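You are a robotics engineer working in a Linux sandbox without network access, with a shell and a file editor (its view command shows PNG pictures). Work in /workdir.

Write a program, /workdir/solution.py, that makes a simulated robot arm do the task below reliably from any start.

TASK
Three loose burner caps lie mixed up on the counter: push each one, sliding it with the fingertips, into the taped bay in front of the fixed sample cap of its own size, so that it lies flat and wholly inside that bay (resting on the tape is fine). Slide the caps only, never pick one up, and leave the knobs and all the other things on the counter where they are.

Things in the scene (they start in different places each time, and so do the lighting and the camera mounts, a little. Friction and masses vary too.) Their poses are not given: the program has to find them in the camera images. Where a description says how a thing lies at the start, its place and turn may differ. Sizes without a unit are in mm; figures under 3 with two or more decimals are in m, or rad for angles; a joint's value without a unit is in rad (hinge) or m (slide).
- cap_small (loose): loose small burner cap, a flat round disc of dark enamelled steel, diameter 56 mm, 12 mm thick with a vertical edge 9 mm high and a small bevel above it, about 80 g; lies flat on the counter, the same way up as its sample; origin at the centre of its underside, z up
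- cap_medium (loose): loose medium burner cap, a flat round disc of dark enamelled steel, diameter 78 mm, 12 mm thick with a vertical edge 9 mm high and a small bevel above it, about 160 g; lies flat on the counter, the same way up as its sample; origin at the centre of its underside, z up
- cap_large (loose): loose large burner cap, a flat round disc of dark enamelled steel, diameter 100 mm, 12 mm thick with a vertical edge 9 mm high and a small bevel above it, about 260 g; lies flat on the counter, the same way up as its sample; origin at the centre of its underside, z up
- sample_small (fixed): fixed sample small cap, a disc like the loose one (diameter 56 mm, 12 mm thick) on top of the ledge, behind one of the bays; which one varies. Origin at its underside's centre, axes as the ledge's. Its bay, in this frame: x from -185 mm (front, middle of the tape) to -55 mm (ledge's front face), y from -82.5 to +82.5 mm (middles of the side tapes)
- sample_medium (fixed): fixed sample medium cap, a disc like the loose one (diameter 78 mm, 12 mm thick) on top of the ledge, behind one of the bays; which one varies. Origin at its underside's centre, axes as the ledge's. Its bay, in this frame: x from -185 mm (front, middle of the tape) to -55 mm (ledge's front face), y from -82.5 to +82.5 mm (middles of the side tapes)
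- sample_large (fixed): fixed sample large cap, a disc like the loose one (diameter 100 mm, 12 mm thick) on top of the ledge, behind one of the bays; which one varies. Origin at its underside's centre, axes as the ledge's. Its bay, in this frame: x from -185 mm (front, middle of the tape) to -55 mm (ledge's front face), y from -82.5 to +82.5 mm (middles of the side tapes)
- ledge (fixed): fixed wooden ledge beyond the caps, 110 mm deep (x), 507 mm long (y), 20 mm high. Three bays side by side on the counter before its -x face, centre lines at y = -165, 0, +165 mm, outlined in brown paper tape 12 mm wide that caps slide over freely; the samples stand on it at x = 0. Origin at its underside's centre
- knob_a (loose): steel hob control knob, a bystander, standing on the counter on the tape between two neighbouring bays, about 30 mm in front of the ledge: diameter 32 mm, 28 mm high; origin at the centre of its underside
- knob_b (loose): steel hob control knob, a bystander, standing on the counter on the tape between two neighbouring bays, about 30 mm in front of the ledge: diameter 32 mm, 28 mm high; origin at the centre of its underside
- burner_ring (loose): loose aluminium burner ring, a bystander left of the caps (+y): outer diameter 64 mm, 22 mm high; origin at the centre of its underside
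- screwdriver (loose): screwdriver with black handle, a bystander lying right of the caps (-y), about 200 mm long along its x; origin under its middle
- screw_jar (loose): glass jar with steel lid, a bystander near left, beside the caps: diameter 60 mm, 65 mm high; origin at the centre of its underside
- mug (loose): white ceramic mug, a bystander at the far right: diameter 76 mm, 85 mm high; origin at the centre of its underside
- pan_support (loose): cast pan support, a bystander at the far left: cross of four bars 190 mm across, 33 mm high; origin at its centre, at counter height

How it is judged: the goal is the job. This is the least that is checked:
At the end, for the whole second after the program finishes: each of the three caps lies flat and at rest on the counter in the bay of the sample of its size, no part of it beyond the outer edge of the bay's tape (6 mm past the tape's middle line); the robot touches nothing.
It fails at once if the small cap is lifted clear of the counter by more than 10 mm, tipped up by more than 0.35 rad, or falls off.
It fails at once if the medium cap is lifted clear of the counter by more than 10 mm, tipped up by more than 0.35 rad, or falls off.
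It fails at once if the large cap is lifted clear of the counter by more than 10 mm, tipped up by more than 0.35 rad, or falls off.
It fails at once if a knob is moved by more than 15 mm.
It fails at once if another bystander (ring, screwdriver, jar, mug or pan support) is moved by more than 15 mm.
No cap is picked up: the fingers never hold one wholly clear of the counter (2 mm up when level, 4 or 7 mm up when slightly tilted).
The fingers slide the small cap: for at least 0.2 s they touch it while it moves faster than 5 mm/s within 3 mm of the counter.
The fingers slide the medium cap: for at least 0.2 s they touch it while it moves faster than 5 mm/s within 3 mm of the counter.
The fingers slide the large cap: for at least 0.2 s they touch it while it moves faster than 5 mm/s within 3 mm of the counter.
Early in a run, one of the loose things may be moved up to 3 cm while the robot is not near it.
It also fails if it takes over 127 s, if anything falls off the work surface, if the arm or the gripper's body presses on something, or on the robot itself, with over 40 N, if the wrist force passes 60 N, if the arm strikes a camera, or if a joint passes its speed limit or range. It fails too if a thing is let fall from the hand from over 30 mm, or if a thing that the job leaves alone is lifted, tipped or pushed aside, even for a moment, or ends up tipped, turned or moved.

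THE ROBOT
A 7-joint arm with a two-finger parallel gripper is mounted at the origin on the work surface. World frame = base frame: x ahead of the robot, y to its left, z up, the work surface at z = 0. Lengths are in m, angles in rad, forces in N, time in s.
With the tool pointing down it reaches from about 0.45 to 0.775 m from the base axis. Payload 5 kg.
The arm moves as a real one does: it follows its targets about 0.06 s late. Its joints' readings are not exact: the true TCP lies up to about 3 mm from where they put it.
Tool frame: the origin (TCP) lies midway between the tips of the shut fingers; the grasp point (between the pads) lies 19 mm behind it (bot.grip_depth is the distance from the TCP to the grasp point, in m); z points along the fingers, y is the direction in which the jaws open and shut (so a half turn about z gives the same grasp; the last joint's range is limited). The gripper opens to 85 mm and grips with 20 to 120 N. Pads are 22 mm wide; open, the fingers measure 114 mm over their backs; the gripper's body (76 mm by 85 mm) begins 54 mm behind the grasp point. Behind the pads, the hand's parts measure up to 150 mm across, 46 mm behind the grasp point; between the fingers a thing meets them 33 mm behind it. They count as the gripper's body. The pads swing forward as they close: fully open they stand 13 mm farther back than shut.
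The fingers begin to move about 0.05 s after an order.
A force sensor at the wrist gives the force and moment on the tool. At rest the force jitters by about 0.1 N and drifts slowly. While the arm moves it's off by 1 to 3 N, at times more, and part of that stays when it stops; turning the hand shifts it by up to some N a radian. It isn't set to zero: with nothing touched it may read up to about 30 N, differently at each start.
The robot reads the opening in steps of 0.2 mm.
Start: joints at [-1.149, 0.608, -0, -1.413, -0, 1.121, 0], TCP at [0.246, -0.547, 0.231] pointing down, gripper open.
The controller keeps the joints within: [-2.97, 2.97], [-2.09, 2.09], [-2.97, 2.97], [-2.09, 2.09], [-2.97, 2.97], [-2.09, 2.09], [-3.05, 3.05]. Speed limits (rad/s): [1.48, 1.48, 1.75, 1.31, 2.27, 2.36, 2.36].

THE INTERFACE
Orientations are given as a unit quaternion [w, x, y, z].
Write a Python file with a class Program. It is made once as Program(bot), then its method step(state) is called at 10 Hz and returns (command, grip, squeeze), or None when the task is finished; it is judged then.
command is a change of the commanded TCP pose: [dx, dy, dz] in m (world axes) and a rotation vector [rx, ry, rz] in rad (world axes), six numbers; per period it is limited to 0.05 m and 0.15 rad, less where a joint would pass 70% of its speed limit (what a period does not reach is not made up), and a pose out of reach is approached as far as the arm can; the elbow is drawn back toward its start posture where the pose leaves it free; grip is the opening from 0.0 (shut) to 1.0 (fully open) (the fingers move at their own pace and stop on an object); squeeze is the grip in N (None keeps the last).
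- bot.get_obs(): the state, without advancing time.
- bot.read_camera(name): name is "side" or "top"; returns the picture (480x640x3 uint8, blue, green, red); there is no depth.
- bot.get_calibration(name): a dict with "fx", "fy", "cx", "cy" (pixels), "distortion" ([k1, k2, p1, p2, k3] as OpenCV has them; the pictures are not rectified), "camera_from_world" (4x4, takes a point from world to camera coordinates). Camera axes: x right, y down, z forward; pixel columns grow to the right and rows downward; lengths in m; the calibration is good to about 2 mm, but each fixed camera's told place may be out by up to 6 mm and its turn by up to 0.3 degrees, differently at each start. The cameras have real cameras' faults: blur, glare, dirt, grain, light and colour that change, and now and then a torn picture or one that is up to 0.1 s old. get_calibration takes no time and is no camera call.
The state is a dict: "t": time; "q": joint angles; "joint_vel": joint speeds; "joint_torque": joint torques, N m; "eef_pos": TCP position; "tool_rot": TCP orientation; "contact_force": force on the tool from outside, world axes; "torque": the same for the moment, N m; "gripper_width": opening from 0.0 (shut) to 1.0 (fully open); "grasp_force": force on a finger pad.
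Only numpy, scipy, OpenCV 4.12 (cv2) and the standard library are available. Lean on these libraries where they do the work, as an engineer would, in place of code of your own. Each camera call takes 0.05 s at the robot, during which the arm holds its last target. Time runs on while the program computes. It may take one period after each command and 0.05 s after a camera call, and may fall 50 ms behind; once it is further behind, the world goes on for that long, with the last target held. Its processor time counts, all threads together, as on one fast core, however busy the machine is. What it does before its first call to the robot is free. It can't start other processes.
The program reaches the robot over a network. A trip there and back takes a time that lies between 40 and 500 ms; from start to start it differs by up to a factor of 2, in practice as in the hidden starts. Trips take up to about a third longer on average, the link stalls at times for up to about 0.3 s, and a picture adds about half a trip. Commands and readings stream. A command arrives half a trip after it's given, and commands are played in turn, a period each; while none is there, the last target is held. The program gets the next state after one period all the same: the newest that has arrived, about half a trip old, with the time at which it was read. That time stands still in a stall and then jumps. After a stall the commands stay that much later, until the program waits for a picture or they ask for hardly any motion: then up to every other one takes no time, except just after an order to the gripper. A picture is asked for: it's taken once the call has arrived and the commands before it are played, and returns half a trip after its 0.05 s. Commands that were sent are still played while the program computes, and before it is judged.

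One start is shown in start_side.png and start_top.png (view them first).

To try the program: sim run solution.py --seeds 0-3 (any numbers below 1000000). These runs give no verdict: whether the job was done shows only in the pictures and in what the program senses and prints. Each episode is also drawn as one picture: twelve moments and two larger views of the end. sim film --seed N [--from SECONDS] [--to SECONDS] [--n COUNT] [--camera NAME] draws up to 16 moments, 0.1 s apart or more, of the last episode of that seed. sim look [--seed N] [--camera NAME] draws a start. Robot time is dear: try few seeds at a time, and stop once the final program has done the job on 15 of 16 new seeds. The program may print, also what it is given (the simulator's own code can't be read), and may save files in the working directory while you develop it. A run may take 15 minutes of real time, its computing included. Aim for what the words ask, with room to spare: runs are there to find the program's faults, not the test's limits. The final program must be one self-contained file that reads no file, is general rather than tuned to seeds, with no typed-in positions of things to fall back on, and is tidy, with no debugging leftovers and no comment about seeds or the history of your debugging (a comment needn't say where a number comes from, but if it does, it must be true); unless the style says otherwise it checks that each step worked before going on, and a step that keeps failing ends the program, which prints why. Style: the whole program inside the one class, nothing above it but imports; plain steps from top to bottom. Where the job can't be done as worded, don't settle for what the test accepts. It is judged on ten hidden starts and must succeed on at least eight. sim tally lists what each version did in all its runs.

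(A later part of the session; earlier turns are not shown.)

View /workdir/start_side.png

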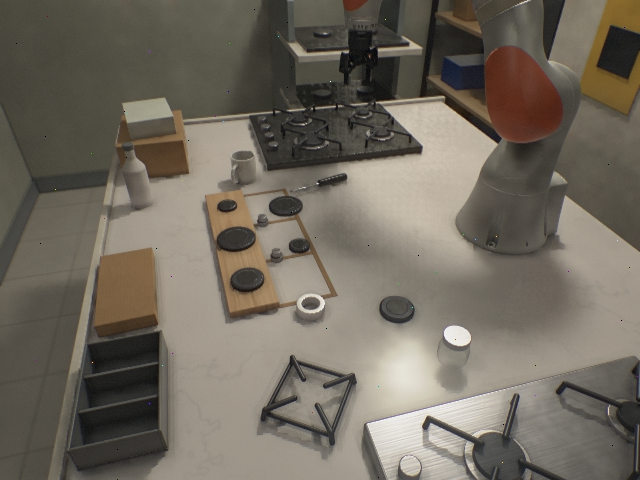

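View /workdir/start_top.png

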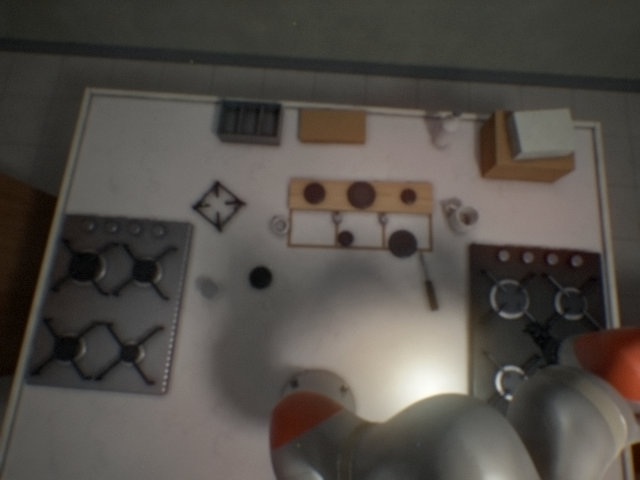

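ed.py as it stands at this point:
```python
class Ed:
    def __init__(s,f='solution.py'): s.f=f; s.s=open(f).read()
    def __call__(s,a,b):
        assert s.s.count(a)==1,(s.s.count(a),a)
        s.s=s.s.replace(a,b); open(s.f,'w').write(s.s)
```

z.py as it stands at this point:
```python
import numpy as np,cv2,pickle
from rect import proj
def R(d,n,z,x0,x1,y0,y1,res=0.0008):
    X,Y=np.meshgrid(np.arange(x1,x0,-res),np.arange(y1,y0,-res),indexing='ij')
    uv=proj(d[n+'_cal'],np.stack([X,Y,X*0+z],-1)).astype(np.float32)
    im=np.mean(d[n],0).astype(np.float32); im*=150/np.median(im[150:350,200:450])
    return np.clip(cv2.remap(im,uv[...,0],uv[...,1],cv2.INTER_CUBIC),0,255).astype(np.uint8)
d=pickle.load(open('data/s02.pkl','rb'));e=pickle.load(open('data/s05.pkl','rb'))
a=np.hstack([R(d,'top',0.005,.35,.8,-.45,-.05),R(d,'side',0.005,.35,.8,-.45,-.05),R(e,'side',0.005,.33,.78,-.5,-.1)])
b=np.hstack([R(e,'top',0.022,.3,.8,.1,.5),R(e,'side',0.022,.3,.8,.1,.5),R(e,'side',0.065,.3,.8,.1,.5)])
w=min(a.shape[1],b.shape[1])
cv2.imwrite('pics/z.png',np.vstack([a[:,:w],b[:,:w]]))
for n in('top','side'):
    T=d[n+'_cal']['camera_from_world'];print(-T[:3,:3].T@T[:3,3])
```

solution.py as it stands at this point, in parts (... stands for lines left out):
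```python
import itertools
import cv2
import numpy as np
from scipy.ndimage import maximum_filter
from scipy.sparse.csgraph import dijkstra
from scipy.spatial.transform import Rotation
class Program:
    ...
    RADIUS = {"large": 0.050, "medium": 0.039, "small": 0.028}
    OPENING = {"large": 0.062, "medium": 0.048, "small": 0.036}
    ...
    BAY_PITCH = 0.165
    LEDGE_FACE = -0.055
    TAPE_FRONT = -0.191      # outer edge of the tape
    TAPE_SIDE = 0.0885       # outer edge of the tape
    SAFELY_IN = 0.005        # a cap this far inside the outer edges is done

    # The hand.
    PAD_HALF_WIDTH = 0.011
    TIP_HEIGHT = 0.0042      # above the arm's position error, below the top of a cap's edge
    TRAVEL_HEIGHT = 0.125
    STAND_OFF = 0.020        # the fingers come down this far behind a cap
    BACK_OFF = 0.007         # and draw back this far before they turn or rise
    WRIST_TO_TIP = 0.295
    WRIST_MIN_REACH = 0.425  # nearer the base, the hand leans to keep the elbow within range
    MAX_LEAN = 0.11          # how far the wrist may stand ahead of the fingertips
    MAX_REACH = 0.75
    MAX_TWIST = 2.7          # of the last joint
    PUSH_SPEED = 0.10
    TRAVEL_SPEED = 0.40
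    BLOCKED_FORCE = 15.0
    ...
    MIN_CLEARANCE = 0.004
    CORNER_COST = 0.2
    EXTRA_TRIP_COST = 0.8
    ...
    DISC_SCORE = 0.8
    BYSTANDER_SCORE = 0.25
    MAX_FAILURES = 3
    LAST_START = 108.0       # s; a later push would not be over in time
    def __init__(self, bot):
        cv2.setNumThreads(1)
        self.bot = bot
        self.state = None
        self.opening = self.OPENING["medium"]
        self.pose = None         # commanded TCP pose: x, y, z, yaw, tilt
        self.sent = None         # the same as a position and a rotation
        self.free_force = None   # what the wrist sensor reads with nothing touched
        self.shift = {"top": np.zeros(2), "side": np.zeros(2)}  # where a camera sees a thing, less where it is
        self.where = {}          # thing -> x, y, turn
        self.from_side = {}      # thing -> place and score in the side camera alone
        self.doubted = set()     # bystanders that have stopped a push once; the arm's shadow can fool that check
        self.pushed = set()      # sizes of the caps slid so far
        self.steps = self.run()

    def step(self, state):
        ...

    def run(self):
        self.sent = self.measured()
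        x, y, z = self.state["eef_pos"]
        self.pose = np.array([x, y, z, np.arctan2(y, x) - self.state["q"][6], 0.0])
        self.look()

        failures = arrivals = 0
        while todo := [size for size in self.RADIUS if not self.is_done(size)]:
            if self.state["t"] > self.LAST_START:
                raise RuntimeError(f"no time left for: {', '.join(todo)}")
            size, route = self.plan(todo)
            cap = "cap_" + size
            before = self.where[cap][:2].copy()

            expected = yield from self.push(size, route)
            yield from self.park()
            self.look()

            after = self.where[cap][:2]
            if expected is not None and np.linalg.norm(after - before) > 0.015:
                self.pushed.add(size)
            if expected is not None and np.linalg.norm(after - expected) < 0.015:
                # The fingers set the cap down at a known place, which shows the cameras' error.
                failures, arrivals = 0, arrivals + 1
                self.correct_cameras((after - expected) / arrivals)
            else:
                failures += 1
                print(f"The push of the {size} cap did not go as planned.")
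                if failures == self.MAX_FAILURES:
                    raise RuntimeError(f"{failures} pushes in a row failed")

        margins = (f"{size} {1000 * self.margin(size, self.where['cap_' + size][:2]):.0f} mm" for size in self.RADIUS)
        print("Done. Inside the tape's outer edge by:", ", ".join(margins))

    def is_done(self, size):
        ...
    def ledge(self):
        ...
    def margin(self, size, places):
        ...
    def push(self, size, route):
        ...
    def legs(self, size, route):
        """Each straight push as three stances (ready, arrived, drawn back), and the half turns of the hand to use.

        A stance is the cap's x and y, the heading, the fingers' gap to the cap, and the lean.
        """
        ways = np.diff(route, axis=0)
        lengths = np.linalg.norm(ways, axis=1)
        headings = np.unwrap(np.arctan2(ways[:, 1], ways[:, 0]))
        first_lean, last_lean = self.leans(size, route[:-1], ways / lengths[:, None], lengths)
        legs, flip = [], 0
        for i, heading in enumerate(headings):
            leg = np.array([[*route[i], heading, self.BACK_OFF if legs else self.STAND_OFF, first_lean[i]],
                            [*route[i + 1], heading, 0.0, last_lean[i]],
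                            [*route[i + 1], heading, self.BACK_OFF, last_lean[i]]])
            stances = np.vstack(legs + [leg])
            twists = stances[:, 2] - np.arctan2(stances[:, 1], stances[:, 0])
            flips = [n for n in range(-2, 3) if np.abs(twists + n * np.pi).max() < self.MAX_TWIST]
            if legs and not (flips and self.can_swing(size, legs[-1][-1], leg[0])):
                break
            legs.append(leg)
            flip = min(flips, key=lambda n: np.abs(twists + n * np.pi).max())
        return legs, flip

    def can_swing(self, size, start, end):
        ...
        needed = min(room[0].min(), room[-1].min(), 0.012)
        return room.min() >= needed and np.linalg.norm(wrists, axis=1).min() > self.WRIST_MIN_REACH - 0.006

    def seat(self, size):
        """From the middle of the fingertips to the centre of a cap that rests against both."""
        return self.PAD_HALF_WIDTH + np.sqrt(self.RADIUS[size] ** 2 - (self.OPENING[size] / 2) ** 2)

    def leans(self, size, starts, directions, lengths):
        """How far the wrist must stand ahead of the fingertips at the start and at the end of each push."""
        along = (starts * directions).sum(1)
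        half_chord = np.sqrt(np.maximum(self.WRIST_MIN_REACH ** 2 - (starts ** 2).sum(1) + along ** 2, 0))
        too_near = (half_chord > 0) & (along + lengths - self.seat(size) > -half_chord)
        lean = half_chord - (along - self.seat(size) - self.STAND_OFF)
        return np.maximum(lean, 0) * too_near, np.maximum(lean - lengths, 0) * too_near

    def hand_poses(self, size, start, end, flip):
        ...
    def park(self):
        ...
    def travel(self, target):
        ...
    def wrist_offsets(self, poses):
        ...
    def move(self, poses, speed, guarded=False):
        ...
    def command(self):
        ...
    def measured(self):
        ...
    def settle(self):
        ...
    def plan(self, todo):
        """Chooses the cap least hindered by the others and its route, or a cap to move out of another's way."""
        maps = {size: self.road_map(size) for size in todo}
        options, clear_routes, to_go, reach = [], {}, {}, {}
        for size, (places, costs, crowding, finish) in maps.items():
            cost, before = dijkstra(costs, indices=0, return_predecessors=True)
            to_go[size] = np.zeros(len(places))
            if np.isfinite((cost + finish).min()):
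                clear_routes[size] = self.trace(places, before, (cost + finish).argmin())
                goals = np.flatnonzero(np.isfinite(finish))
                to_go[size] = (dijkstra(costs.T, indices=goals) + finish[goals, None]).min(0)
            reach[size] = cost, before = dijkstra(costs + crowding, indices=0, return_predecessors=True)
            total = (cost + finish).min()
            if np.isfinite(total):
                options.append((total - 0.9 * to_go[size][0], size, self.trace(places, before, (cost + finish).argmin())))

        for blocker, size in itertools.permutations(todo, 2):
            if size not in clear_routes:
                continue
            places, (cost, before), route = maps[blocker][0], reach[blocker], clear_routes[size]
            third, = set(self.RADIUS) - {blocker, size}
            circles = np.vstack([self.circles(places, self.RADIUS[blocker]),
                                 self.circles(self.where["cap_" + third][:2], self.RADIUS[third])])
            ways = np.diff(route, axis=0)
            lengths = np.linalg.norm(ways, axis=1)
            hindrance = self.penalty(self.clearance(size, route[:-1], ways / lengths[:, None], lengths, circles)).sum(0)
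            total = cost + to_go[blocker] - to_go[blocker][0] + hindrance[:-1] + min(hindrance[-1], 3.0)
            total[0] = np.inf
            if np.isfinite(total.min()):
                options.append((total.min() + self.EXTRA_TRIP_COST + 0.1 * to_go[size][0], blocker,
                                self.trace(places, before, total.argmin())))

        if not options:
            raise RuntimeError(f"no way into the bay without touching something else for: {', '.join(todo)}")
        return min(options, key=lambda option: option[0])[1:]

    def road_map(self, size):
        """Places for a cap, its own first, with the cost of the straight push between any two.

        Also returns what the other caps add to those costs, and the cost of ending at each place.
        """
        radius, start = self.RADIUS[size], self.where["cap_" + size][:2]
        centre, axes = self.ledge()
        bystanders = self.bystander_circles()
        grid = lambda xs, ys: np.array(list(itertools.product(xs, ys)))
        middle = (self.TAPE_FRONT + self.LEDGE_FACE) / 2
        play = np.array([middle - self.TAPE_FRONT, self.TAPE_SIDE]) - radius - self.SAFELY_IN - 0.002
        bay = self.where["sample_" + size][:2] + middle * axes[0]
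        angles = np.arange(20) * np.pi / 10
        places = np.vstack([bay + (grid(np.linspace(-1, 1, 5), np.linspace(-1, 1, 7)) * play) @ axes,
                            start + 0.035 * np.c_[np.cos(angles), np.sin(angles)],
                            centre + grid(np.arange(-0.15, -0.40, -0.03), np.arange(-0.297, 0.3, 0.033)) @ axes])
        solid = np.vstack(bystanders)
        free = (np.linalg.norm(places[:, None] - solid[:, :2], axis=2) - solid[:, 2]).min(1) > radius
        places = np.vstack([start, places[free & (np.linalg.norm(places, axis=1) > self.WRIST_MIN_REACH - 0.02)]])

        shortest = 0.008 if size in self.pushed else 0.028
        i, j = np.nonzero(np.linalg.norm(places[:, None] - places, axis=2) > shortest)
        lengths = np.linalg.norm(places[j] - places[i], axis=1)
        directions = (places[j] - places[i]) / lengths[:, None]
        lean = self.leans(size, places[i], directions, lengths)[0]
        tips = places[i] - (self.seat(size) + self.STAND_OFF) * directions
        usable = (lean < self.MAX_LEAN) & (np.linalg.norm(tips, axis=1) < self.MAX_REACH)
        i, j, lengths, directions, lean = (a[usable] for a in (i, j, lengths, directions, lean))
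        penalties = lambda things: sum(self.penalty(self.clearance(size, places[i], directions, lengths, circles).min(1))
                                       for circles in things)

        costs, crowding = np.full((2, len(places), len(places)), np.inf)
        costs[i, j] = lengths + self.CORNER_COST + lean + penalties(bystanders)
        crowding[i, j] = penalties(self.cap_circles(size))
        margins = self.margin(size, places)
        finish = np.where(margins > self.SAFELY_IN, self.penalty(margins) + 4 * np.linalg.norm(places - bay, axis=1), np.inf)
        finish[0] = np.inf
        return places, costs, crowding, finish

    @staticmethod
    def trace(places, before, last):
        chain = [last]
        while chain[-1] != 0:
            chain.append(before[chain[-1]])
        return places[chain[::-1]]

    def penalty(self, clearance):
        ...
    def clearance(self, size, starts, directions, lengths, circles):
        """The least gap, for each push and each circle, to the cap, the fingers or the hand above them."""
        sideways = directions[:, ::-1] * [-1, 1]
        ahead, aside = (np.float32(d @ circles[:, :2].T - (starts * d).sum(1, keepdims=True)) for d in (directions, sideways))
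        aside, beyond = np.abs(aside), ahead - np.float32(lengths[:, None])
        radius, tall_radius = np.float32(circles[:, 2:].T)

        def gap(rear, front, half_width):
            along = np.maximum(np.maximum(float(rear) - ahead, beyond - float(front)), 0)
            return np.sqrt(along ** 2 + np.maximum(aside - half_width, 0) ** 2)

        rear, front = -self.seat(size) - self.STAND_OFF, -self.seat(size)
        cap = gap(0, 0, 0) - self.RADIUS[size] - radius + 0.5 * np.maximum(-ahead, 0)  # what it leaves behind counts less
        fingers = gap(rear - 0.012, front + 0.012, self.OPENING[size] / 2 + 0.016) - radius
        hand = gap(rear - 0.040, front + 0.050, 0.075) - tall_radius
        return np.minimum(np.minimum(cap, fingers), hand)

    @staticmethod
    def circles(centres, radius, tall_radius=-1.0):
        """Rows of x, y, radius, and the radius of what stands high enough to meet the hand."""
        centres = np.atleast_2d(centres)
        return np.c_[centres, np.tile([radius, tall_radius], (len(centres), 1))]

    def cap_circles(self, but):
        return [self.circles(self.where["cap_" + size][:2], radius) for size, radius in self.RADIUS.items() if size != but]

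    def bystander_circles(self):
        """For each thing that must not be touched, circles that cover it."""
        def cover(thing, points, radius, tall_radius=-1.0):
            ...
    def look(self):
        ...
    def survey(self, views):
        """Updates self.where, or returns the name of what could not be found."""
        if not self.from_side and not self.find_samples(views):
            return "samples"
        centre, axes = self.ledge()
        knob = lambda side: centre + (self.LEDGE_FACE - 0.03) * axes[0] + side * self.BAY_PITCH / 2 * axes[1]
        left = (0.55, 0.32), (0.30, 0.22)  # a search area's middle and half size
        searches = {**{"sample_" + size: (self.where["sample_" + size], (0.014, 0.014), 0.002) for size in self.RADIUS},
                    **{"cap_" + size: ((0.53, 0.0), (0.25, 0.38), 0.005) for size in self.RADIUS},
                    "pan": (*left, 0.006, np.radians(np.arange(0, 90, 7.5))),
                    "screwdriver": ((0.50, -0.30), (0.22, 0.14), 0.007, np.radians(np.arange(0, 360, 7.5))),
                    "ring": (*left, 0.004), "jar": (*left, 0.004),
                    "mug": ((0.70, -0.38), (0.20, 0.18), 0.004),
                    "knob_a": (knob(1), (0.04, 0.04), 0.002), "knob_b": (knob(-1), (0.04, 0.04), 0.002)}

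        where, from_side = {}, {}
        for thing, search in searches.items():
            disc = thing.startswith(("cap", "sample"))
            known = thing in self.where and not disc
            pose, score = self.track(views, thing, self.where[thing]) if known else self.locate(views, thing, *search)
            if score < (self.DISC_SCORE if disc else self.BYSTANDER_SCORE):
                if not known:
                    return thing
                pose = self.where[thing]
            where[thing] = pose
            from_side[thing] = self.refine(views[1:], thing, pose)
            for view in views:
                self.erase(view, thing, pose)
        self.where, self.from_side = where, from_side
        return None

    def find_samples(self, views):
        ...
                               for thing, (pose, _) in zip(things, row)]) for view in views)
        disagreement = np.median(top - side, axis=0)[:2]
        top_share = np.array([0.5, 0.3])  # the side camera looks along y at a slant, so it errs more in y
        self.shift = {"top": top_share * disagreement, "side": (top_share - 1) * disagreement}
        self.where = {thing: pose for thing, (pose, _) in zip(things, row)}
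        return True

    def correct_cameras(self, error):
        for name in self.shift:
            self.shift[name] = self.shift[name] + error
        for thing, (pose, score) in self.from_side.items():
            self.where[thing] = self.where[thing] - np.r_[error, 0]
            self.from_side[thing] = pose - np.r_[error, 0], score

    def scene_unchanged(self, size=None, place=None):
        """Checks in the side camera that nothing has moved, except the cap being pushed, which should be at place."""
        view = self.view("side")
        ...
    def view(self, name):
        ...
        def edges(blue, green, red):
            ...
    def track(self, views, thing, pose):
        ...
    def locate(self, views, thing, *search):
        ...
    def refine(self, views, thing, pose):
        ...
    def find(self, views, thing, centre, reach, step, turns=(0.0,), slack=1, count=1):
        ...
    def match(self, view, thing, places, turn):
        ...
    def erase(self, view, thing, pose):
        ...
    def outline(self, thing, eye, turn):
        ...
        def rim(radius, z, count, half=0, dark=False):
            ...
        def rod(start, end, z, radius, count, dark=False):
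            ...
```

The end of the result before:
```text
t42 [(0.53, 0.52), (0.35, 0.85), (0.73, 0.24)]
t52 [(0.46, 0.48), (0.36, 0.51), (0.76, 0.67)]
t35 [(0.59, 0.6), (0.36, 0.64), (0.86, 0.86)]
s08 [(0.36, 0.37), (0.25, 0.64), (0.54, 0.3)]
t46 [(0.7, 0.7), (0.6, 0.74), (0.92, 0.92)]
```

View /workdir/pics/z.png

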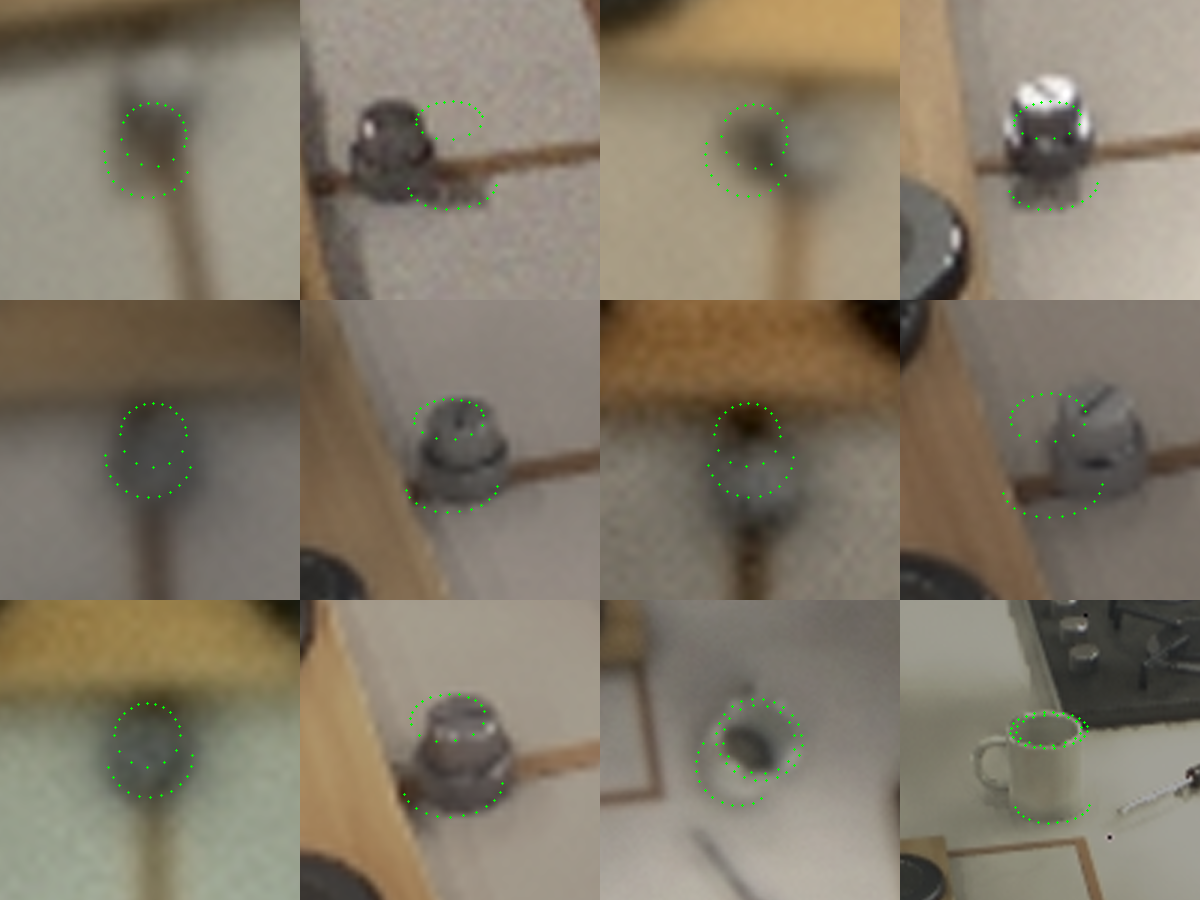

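```bash
cd /workdir; python3 - <<'E'
from ed import Ed
rep=Ed()
rep('''            pose, score = self.track(views, thing, self.where[thing]) if known else self.locate(views, thing, *search)
''','''            used = views[1:] if thing.startswith("knob") else views  # the top camera is too blurred for a knob
            pose, score = self.track(used, thing, self.where[thing]) if known else self.locate(used, thing, *search)
''')
rep('''    STAND_OFF = 0.020        # the fingers come down this far behind a cap
    BACK_OFF = 0.007         # and draw back this far before they turn or rise
''','''    BACK_OFF = 0.007         # the fingers draw back this far before they turn or rise
''')
rep.s=rep.s.replace('self.STAND_OFF','self.stand_off()')
rep('''    def leans(self''','''    def stand_off(self):
        """How far behind a cap the fingers come down: farther while the cameras' error is unknown."""
        return 0.014 if self.corrections else 0.020

    def leans(self''')
rep('''        failures = arrivals = 0
''','''        failures = 0
''')
rep('''                # The fingers set the cap down at a known place, which shows the cameras' error.
                failures, arrivals = 0, arrivals + 1
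                self.correct_cameras((after - expected) / arrivals)
''','''                failures = 0
                self.correct_cameras(after - expected)
''')
rep('''    def correct_cameras(self, error):
''','''    def correct_cameras(self, error):
        """The fingers leave a cap at a known place, which shows the cameras' error. Keeps the mean of these errors."""
        self.corrections += 1
        error = error / self.corrections
''')
rep('''        self.where = {}          # thing''','''        self.corrections = 0     # how many pushes have gone into self.shift
        self.where = {}          # thing''')
rep('''        options, clear_routes, to_go, reach = [], {}, {}, {}
''','''        caution = 0.1 if self.corrections else 0.4  # tight routes wait until the cameras' error is known
        options, clear_routes, to_go, reach = [], {}, {}, {}
''')
rep('total - 0.9 * to_go[size][0], size','total - (1 - caution) * to_go[size][0], size')
rep('''            total = cost + to_go[blocker] - to_go[blocker][0] + hindrance''','''            total = (1 + caution) * cost + to_go[blocker] - to_go[blocker][0] + hindrance''')
rep('''self.EXTRA_TRIP_COST + 0.1 * to_go[size][0], blocker''','''self.EXTRA_TRIP_COST + caution * to_go[size][0], blocker''')
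rep('''        angles = np.arange(20) * np.pi / 10
''','''        angles = np.arange(24) * np.pi / 12
''')
rep('''                            start + 0.035 * np.c_[np.cos(angles), np.sin(angles)],
''','''                            *(start + way * np.c_[np.cos(angles), np.sin(angles)] for way in (0.03, 0.06)),
''')
a=rep.s[rep.s.index('        def gap(rear'):rep.s.index('    @staticmethod\n    def circles')]
rep(a,'''        def gap(rear, front, half_width):
            """To a box that reaches from rear to front of the cap's centre and is swept along the push."""
            along = np.maximum(np.maximum(np.float32(rear) - ahead, beyond - np.float32(front)), 0)
            return np.sqrt(along ** 2 + np.maximum(aside - half_width, 0) ** 2)

        rear, front, half_open = -self.seat(size) - self.stand_off(), -self.seat(size), self.OPENING[size] / 2
        cap = gap(0, 0, 0) - self.RADIUS[size] + 0.5 * np.maximum(-ahead, 0)  # what it leaves behind counts less
        room = np.minimum(cap, gap(rear - 0.012, front + 0.012, half_open + 0.016)) - radius
        if tall_radius.max() > 0:
            first, last = (0.25 * lean[:, None] for lean in self.leans(size, starts, directions, lengths))
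            links = gap(rear + first - 0.020, front + last + 0.020, half_open + 0.038)
            body = gap(rear + first, front + last, 0) - 0.043
            room = np.minimum(room, np.minimum(links, body) - tall_radius)
        return room

''')
rep=Ed('devtail.py')
E
OPENBLAS_NUM_THREADS=1 python3 off.py 'data/[st]*.pkl' > o2.txt; grep knobs o2.txt | python3 -c "
import sys,re,numpy as np
A=np.array([eval(l.split('knobs')[1].split('sd')[0]) for l in sys.stdin]).reshape(-1,2);print(A.mean(0),A.std(0),np.sort(np.abs(A).max(1))[-8:])"; grep -c True o2.txt; grep -o 'maxchange [0-9.]*' o2.txt | sort -k2 -n | tail -4; grep -B2 -E 'no way|cl [0-9],|,[0-9] lean' o2.txt | grep -v knobs| cut -c1-300
cat > mc.py <<'E'
import pickle,numpy as np,sys,time
from multiprocessing import Pool
from solution import Program
W=list(pickle.load(open('where.pkl','rb')).values())
def scene(rng):
    while True:
        a,b,c=[W[i] for i in rng.integers(len(W),size=3)]
        w={k:v.copy() for k,v in a.items()}
        for k in('ring','jar','pan'): w[k]=b[k].copy()
        for k in('screwdriver','mug'): w[k]=c[k].copy()
        perm=rng.permutation(3); S=[a['sample_'+s] for s in Program.RADIUS]
        for s,i in zip(Program.RADIUS,perm): w['sample_'+s]=S[i].copy()
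        p=Program(None);p.where=w
        for s in p.RADIUS:
            w['cap_'+s]=W[rng.integers(len(W))]['cap_'+rng.choice(list(p.RADIUS))]+np.r_[rng.normal(0,.008,2),0]
        if rng.random()<.6:
            t=rng.uniform(0,7);w['cap_'+rng.choice(list(p.RADIUS))]+=np.r_[np.cos(t),np.sin(t),0]*rng.uniform(.015,.03)
        ok=True
        for s,r in p.RADIUS.items():
            C=np.vstack(p.bystander_circles()+p.cap_circles(s))
            ok&=(np.linalg.norm(C[:,:2]-w['cap_'+s][:2],axis=1)-C[:,2]-r).min()>0.008
        if ok: return p
def one(seed):
    p=scene(np.random.default_rng(seed));T=0;mc=1;n=0;first=None
    while todo:=[s for s in p.RADIUS if not p.is_done(s)]:
        if T>125: return seed,'time',T,mc,n,first
        try: size,route=p.plan(todo)
        except RuntimeError as e:
            blocked=[s for s in todo if np.isinf(p.road_map(s)[3]).all() or np.isinf((p.road_map(s)[1].min(0)+p.road_map(s)[3]).min())]
            return seed,'bay' if blocked else 'noway '+','.join(todo),T,mc,n,first
        legs,flip=p.legs(size,route);route=route[:len(legs)+1]
        w=np.diff(route,axis=0);L=np.linalg.norm(w,axis=1)
        c=p.clearance(size,route[:-1],w/L[:,None],L,np.vstack(p.bystander_circles()[1:])).min();mc=min(mc,c);first=first or c
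        T+=9.5+L.sum()/.1+2.8*(len(legs)-1);n+=1
        p.where['cap_'+size]=np.r_[route[-1],0];p.pushed.add(size);p.corrections=1
    return seed,'ok',T,mc,n,first
if __name__=='__main__':
    R=Pool(4).map(one,range(600))
    print([(r[0],r[1]) for r in R if r[1]!='ok'])
    A=np.array([r[2:] for r in R if r[1]=='ok'],float)
    print(len(A),'T',np.percentile(A[:,0],[50,90,99,100]),'clear',np.round(1e3*np.percentile(A[:,1],[1,5,10,25,50])),'first',np.round(1e3*np.percentile(A[:,3],[1,5,10,50])),np.bincount(A[:,2].astype(int)))
E
OPENBLAS_NUM_THREADS=1 python3 mc.py
```

```text
[0.08928571 0.5       ] [3.21701273 3.99329796] [ 6.  6.  6.  6.  6.  8. 22. 25.]
56
maxchange 2.8
maxchange 4.5
maxchange 6.3
maxchange 7.2
data/s02.pkl {'top': 2, 'side': 3} 0.70 0.22 0.07 True maxchange 2.0 pan 1.07 screwd 0.93 ring 0.98 jar 1.12 mug 0.45 knob_a 1.00 knob_b 1.05
      | l 1/1 len 0.10 cl 22,21 lean 0 m -39 (0.14s) | s 1/1 len 0.22 cl 27,36 lean 0 m 40 (0.12s) | m 1/1 len 0.28 cl 32,34 lean 0 m 29 (0.07s)no way into the bay without touching something else for: large
--
data/s11.pkl {'top': 2, 'side': 3} 0.65 0.20 0.07 True maxchange 7.2 pan 1.04 screwd 0.72 ring 1.00 jar 1.04 mug 0.76 knob_a 0.63 knob_b 0.89
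      | s 1/1 len 0.14 cl 46,142 lean 35 m 40 (0.11s) | m 1/4 len 0.20 cl 5,135 lean 0 m -413 (0.08s) | m 3/3 len 0.60 cl 31,41 lean 109 m 29 (0.07s) | l 3/3 len 0.55 cl 31,35 lean 28 m 18 (0.04s)
--
data/t25.pkl {'top': 2, 'side': 3} 0.63 0.20 0.06 True maxchange 1.0 pan 1.03 screwd 0.77 ring 1.04 jar 1.20 mug 0.78 knob_a 0.84 knob_b 0.86
      | l 1/1 len 0.06 cl 40,35 lean 0 m -212 (0.14s) | s 1/1 len 0.14 cl 45,42 lean 0 m 40 (0.14s) | l 2/2 len 0.35 cl 33,46 lean 9 m 18 (0.09s) | m 1/3 len 0.11 cl 4,166 lean 0 m -16 (0.04s) | m 2/2 len 0.12 cl 32,112 lean 0 m 29 (0.05s)
--
data/t47.pkl {'top': 2, 'side': 3} 0.66 0.20 0.06 True maxchange 2.2 pan 0.97 screwd 1.12 ring 0.96 jar 0.94 mug 0.78 knob_a 0.93 knob_b 0.84
      | s 1/1 len 0.21 cl 37,63 lean 11 m 40 (0.16s) | l 1/1 len 0.21 cl 38,261 lean 65 m 18 (0.10s) | m 1/2 len 0.11 cl 6,92 lean 0 m -238 (0.05s) | m 1/1 len 0.30 cl 34,79 lean 78 m 29 (0.04s)
[(4, 'noway large'), (18, 'time'), (26, 'noway large,small'), (30, 'noway large'), (39, 'noway medium'), (44, 'noway large'), (46, 'noway large,medium'), (61, 'noway large'), (63, 'noway medium'), (66, 'bay'), (93, 'noway small'), (95, 'noway medium'), (96, 'noway small'), (106, 'noway large'), (111, 'noway small'), (148, 'noway medium'), (171, 'noway large'), (174, 'noway small'), (188, 'noway large'), (197, 'noway large,medium'), (234, 'noway medium'), (252, 'noway small'), (260, 'noway small'), (273, 'noway small'), (274, 'noway large'), (275, 'bay'), (296, 'noway small'), (310, 'noway medium'), (333, 'bay'), (348, 'noway large'), (350, 'noway large'), (368, 'noway large'), (386, 'noway large'), (388, 'noway large'), (401, 'noway large'), (402, 'bay'), (422, 'noway medium'), (430, 'noway large,small'), (434, 'noway small'), (443, 'noway large'), (447, 'noway medium'), (453, 'noway medium'), (464, 'bay'), (466, 'noway small'), (468, 'noway medium'), (470, 'noway large'), (473, 'noway small'), (486, 'noway large'), (503, 'noway small'), (533, 'noway medium'), (547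, 'noway small'), (549, 'noway large'), (585, 'noway small'), (586, 'noway large,medium')]
546 T [46.32693202 60.76465615 76.54858316 91.97436518] clear [ 5.  8. 12. 18. 23.] first [15. 21. 24. 35.] [  0   0   0 316 169  51   7   2   1]
```

```bash
cd /workdir; grep -B1 -E 'knobs.*(2[0-9]\.0)' o2.txt | cut -c1-200; cat > mcv.py <<'E'
import sys,cv2,numpy as np
from mc import *
px=lambda p:(int((0.5-p[1])/.0025),int((0.85-p[0])/.0025))
ims=[]
for seed in map(int,sys.argv[1:]):
    p=scene(np.random.default_rng(seed));im=np.full((240,400,3),255,np.uint8)
    for c in np.vstack(p.bystander_circles()): cv2.circle(im,px(c),int(c[2]/.0025),(0,0,200) if c[3]>0 else (0,150,0),1)
    for s,r in p.RADIUS.items(): cv2.circle(im,px(p.where['cap_'+s]),int(r/.0025),(90,90,90),-1);cv2.circle(im,px(p.where['sample_'+s]),int(r/.0025),(0,0,0),-1)
    cv2.circle(im,px((0,0)),170,(255,0,0),1)
    cv2.putText(im,'%d %s'%one(seed)[:2],(5,15),0,.5,(0,0,0),1);cv2.rectangle(im,(0,0),(399,239),(0,0,0));ims.append(im)
while len(ims)%5: ims.append(im*0)
cv2.imwrite('pics/z.png',np.vstack([np.hstack(ims[i:i+5]) for i in range(0,len(ims),5)]))
E
python3 mcv.py 4 18 26 30 39 44 46 61 63 93 95 96 106 111 148 171 174 188 197 234 252 260 273 274 296 310 348 350 368 386
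python3 - <<'E'
import pickle,numpy as np
from solution import Program
W=pickle.load(open('where.pkl','rb'));G=[]
for f,w in W.items():
    p=Program(None);p.where=w
    G.append([min((np.linalg.norm(C[:,:2]-w['cap_'+s][:2],axis=1)-C[:,2]-r).min() for s,r in p.RADIUS.items() for C in [p.bystander_circles()[k]] ) for k in range(8)]+[min((np.linalg.norm(C[:,:2]-w['cap_'+s][:2],axis=1)-C[:,2]-r).min() for s,r in p.RADIUS.items() for C in p.cap_circles(s))])
print(np.round(np.sort(np.array(G),0)[:8]*1e3))
E
```

View /workdir/pics/z.png

```text
data/t50.pkl {'top': 2, 'side': 3} 0.67 0.22 0.07 True maxchange 2.0 pan 0.92 screwd 0.77 ring 1.15 jar 0.77 mug 0.69 knob_a 0.90 knob_b 0.69
     knobs [[-3.0, 1.0], [6.0, 22.0]] sd [ 0.368 -0.397  0.166]
--
data/t53.pkl {'top': 2, 'side': 3} 0.67 0.21 0.06 True maxchange 2.0 pan 0.95 screwd 0.95 ring 1.05 jar 1.18 mug 0.61 knob_a 0.71 knob_b 0.63
     knobs [[5.0, -0.0], [8.0, 25.0]] sd [ 0.383 -0.328  0.07 ]
[[ 47.  28.  42.  30.  40. 100.  48.   7.  27.]
 [ 57.  35.  43.  30.  46. 103.  65.  10.  29.]
 [ 59.  35.  45.  33.  47. 126.  74.  18.  33.]
 [ 63.  38.  45.  36.  54. 130.  85.  30.  38.]
 [ 64.  38.  48.  41.  55. 130.  89.  34.  38.]
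 [ 66.  45.  49.  45.  64. 132.  92.  36.  40.]
 [ 69.  50.  51.  46.  73. 138. 119.  38.  40.]
 [ 70.  51.  54.  47.  79. 143. 122.  44.  41.]]
```

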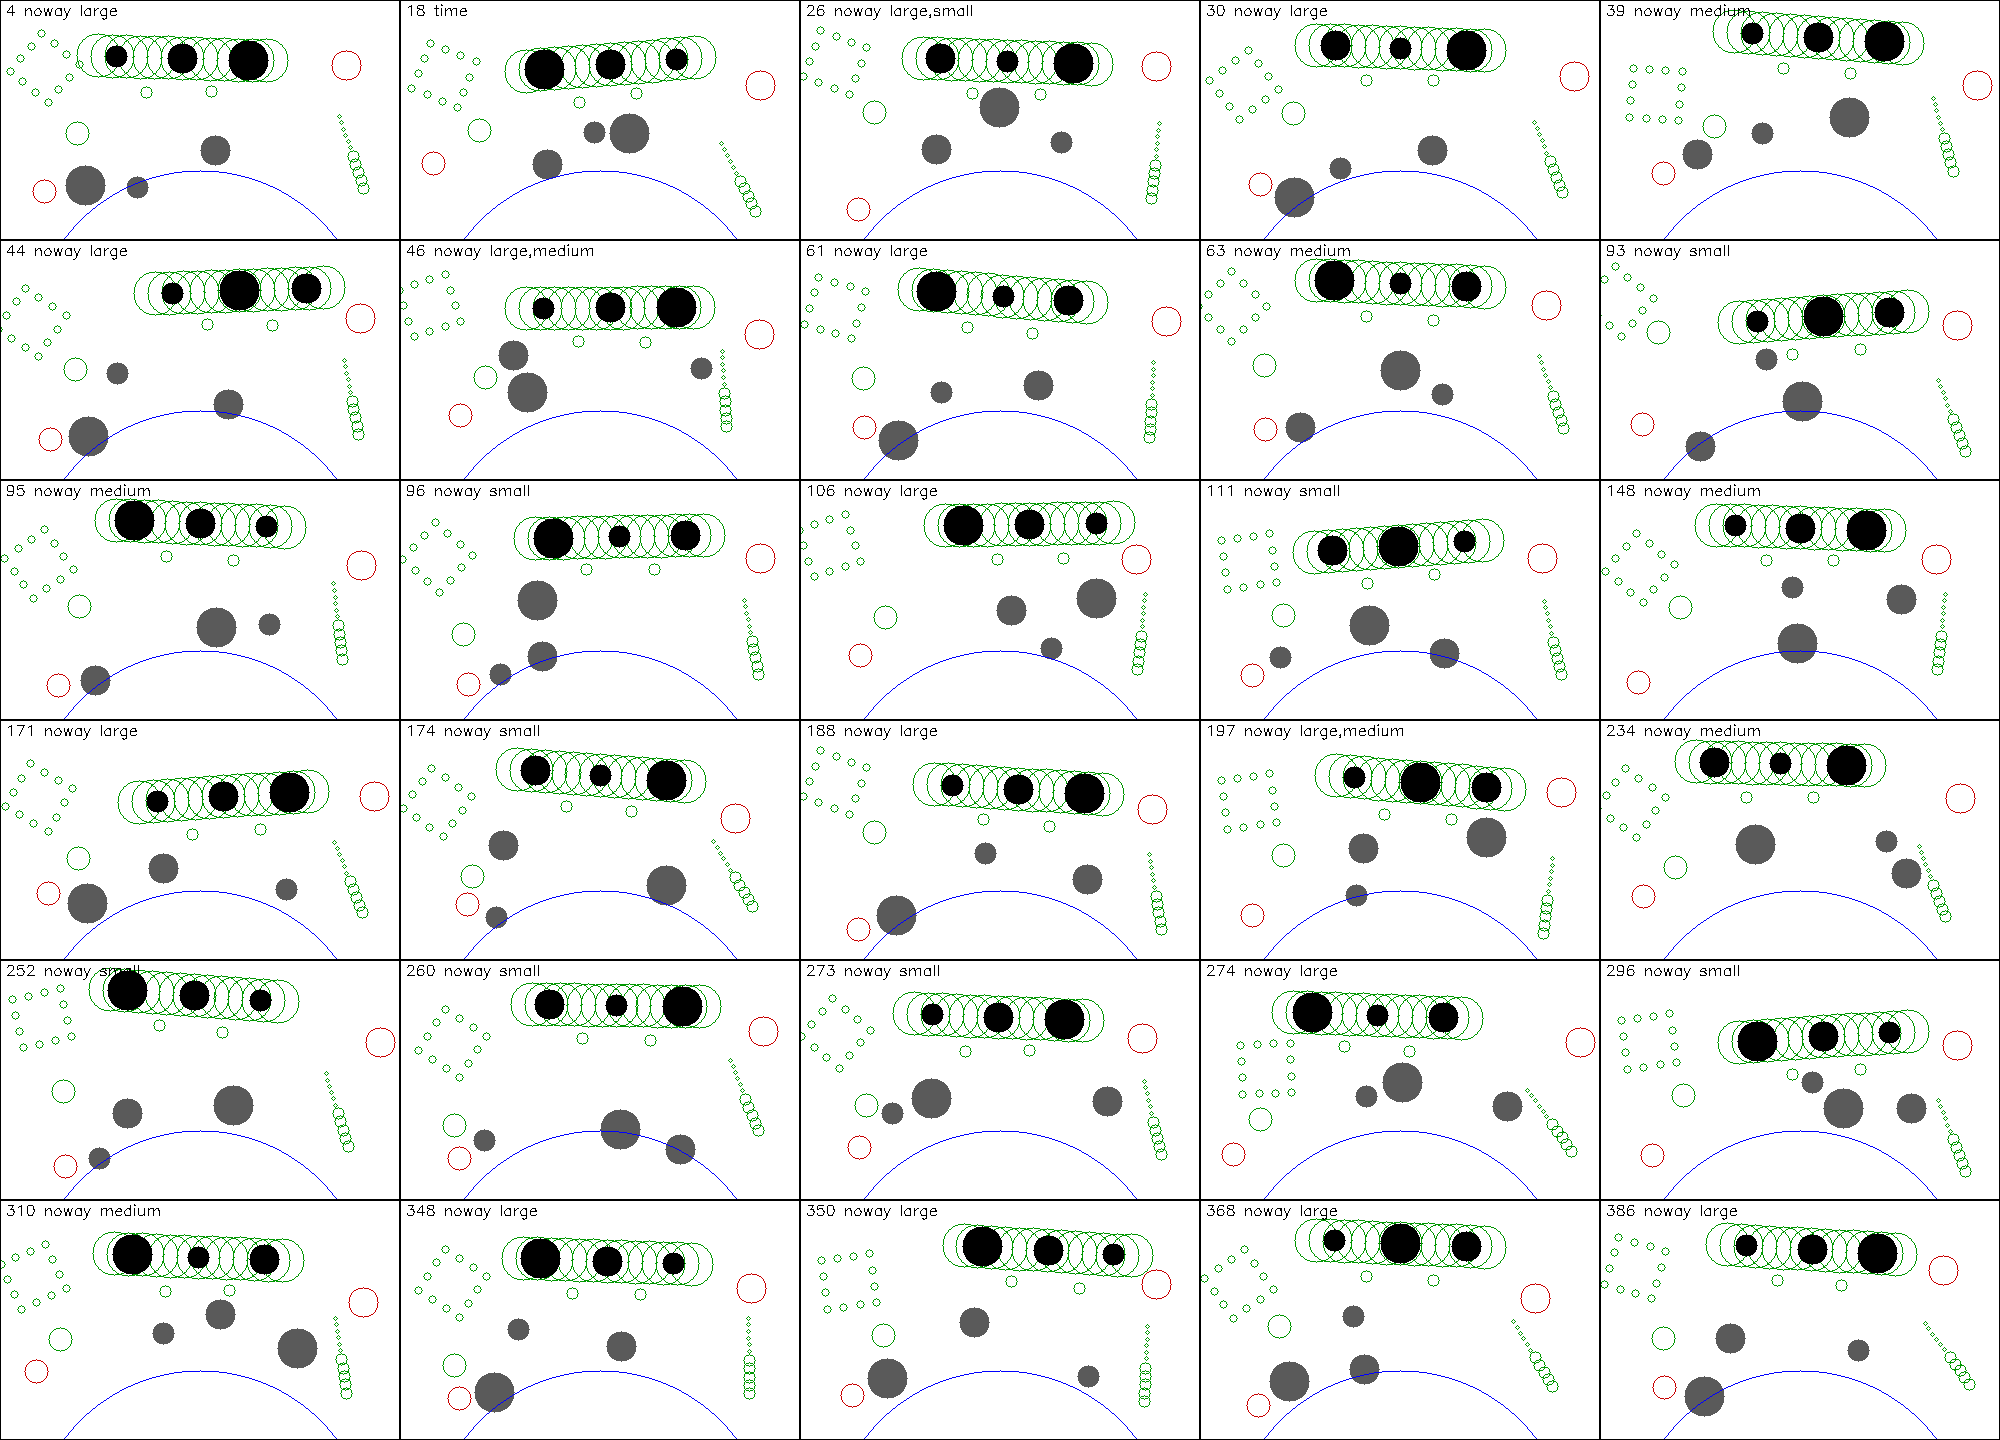

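```bash
cd /workdir; python3 - <<'E'
from mc import *
p=scene(np.random.default_rng(18))
for n in range(7):
    todo=[s for s in p.RADIUS if not p.is_done(s)]
    size,route=p.plan(todo); legs,_=p.legs(size,route); print(size,len(legs),np.round(route*1e3).tolist())
    p.where['cap_'+size]=np.r_[route[len(legs)],0];p.pushed.add(size);p.corrections=1
from ed import Ed
rep=Ed('mc.py')
a=rep.s[rep.s.index('        if rng.random()'):rep.s.index('def one')]
rep(a,'''        def fits(G):
            return all((np.linalg.norm(C[:,:2]-w['cap_'+s][:2],axis=1)-C[:,2]-r).min()>g for s,r in p.RADIUS.items() for C,g in zip(p.bystander_circles()+p.cap_circles(s),G))
        if not fits([.04,.028,.028,.028,.035,.09,.04,.007,.025,.025]): continue
        if rng.random()<.6:
            t=rng.uniform(0,7);w['cap_'+rng.choice(list(p.RADIUS))]+=np.r_[np.cos(t),np.sin(t),0]*rng.uniform(.015,.03)
        if fits([.005]*10): return p
''')
E
OPENBLAS_NUM_THREADS=1 python3 mc.py | tee o3.txt; python3 mcv.py $(head -1 o3.txt | grep -oE '\([0-9]+' | tr -d '(')
```

View /workdir/pics/z.png

```text
medium 1 [[440.0, 132.0], [397.0, 89.0]]
medium 1 [[397.0, 89.0], [409.0, 84.0]]
medium 1 [[409.0, 84.0], [425.0, 142.0]]
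medium 1 [[425.0, 142.0], [395.0, 90.0]]
medium 1 [[395.0, 90.0], [409.0, 84.0]]
medium 1 [[409.0, 84.0], [425.0, 142.0]]
medium 1 [[425.0, 142.0], [395.0, 90.0]]
[(73, 'bay'), (154, 'noway small'), (200, 'bay'), (213, 'bay'), (275, 'bay'), (378, 'bay'), (432, 'bay'), (453, 'noway medium'), (577, 'bay'), (597, 'noway small')]
590 T [44.38947373 59.38697726 74.3774023  92.25740393] clear [ 5. 10. 14. 20. 24.] first [18. 21. 25. 35.] [  0   0   0 360 181  43   4   2]
```

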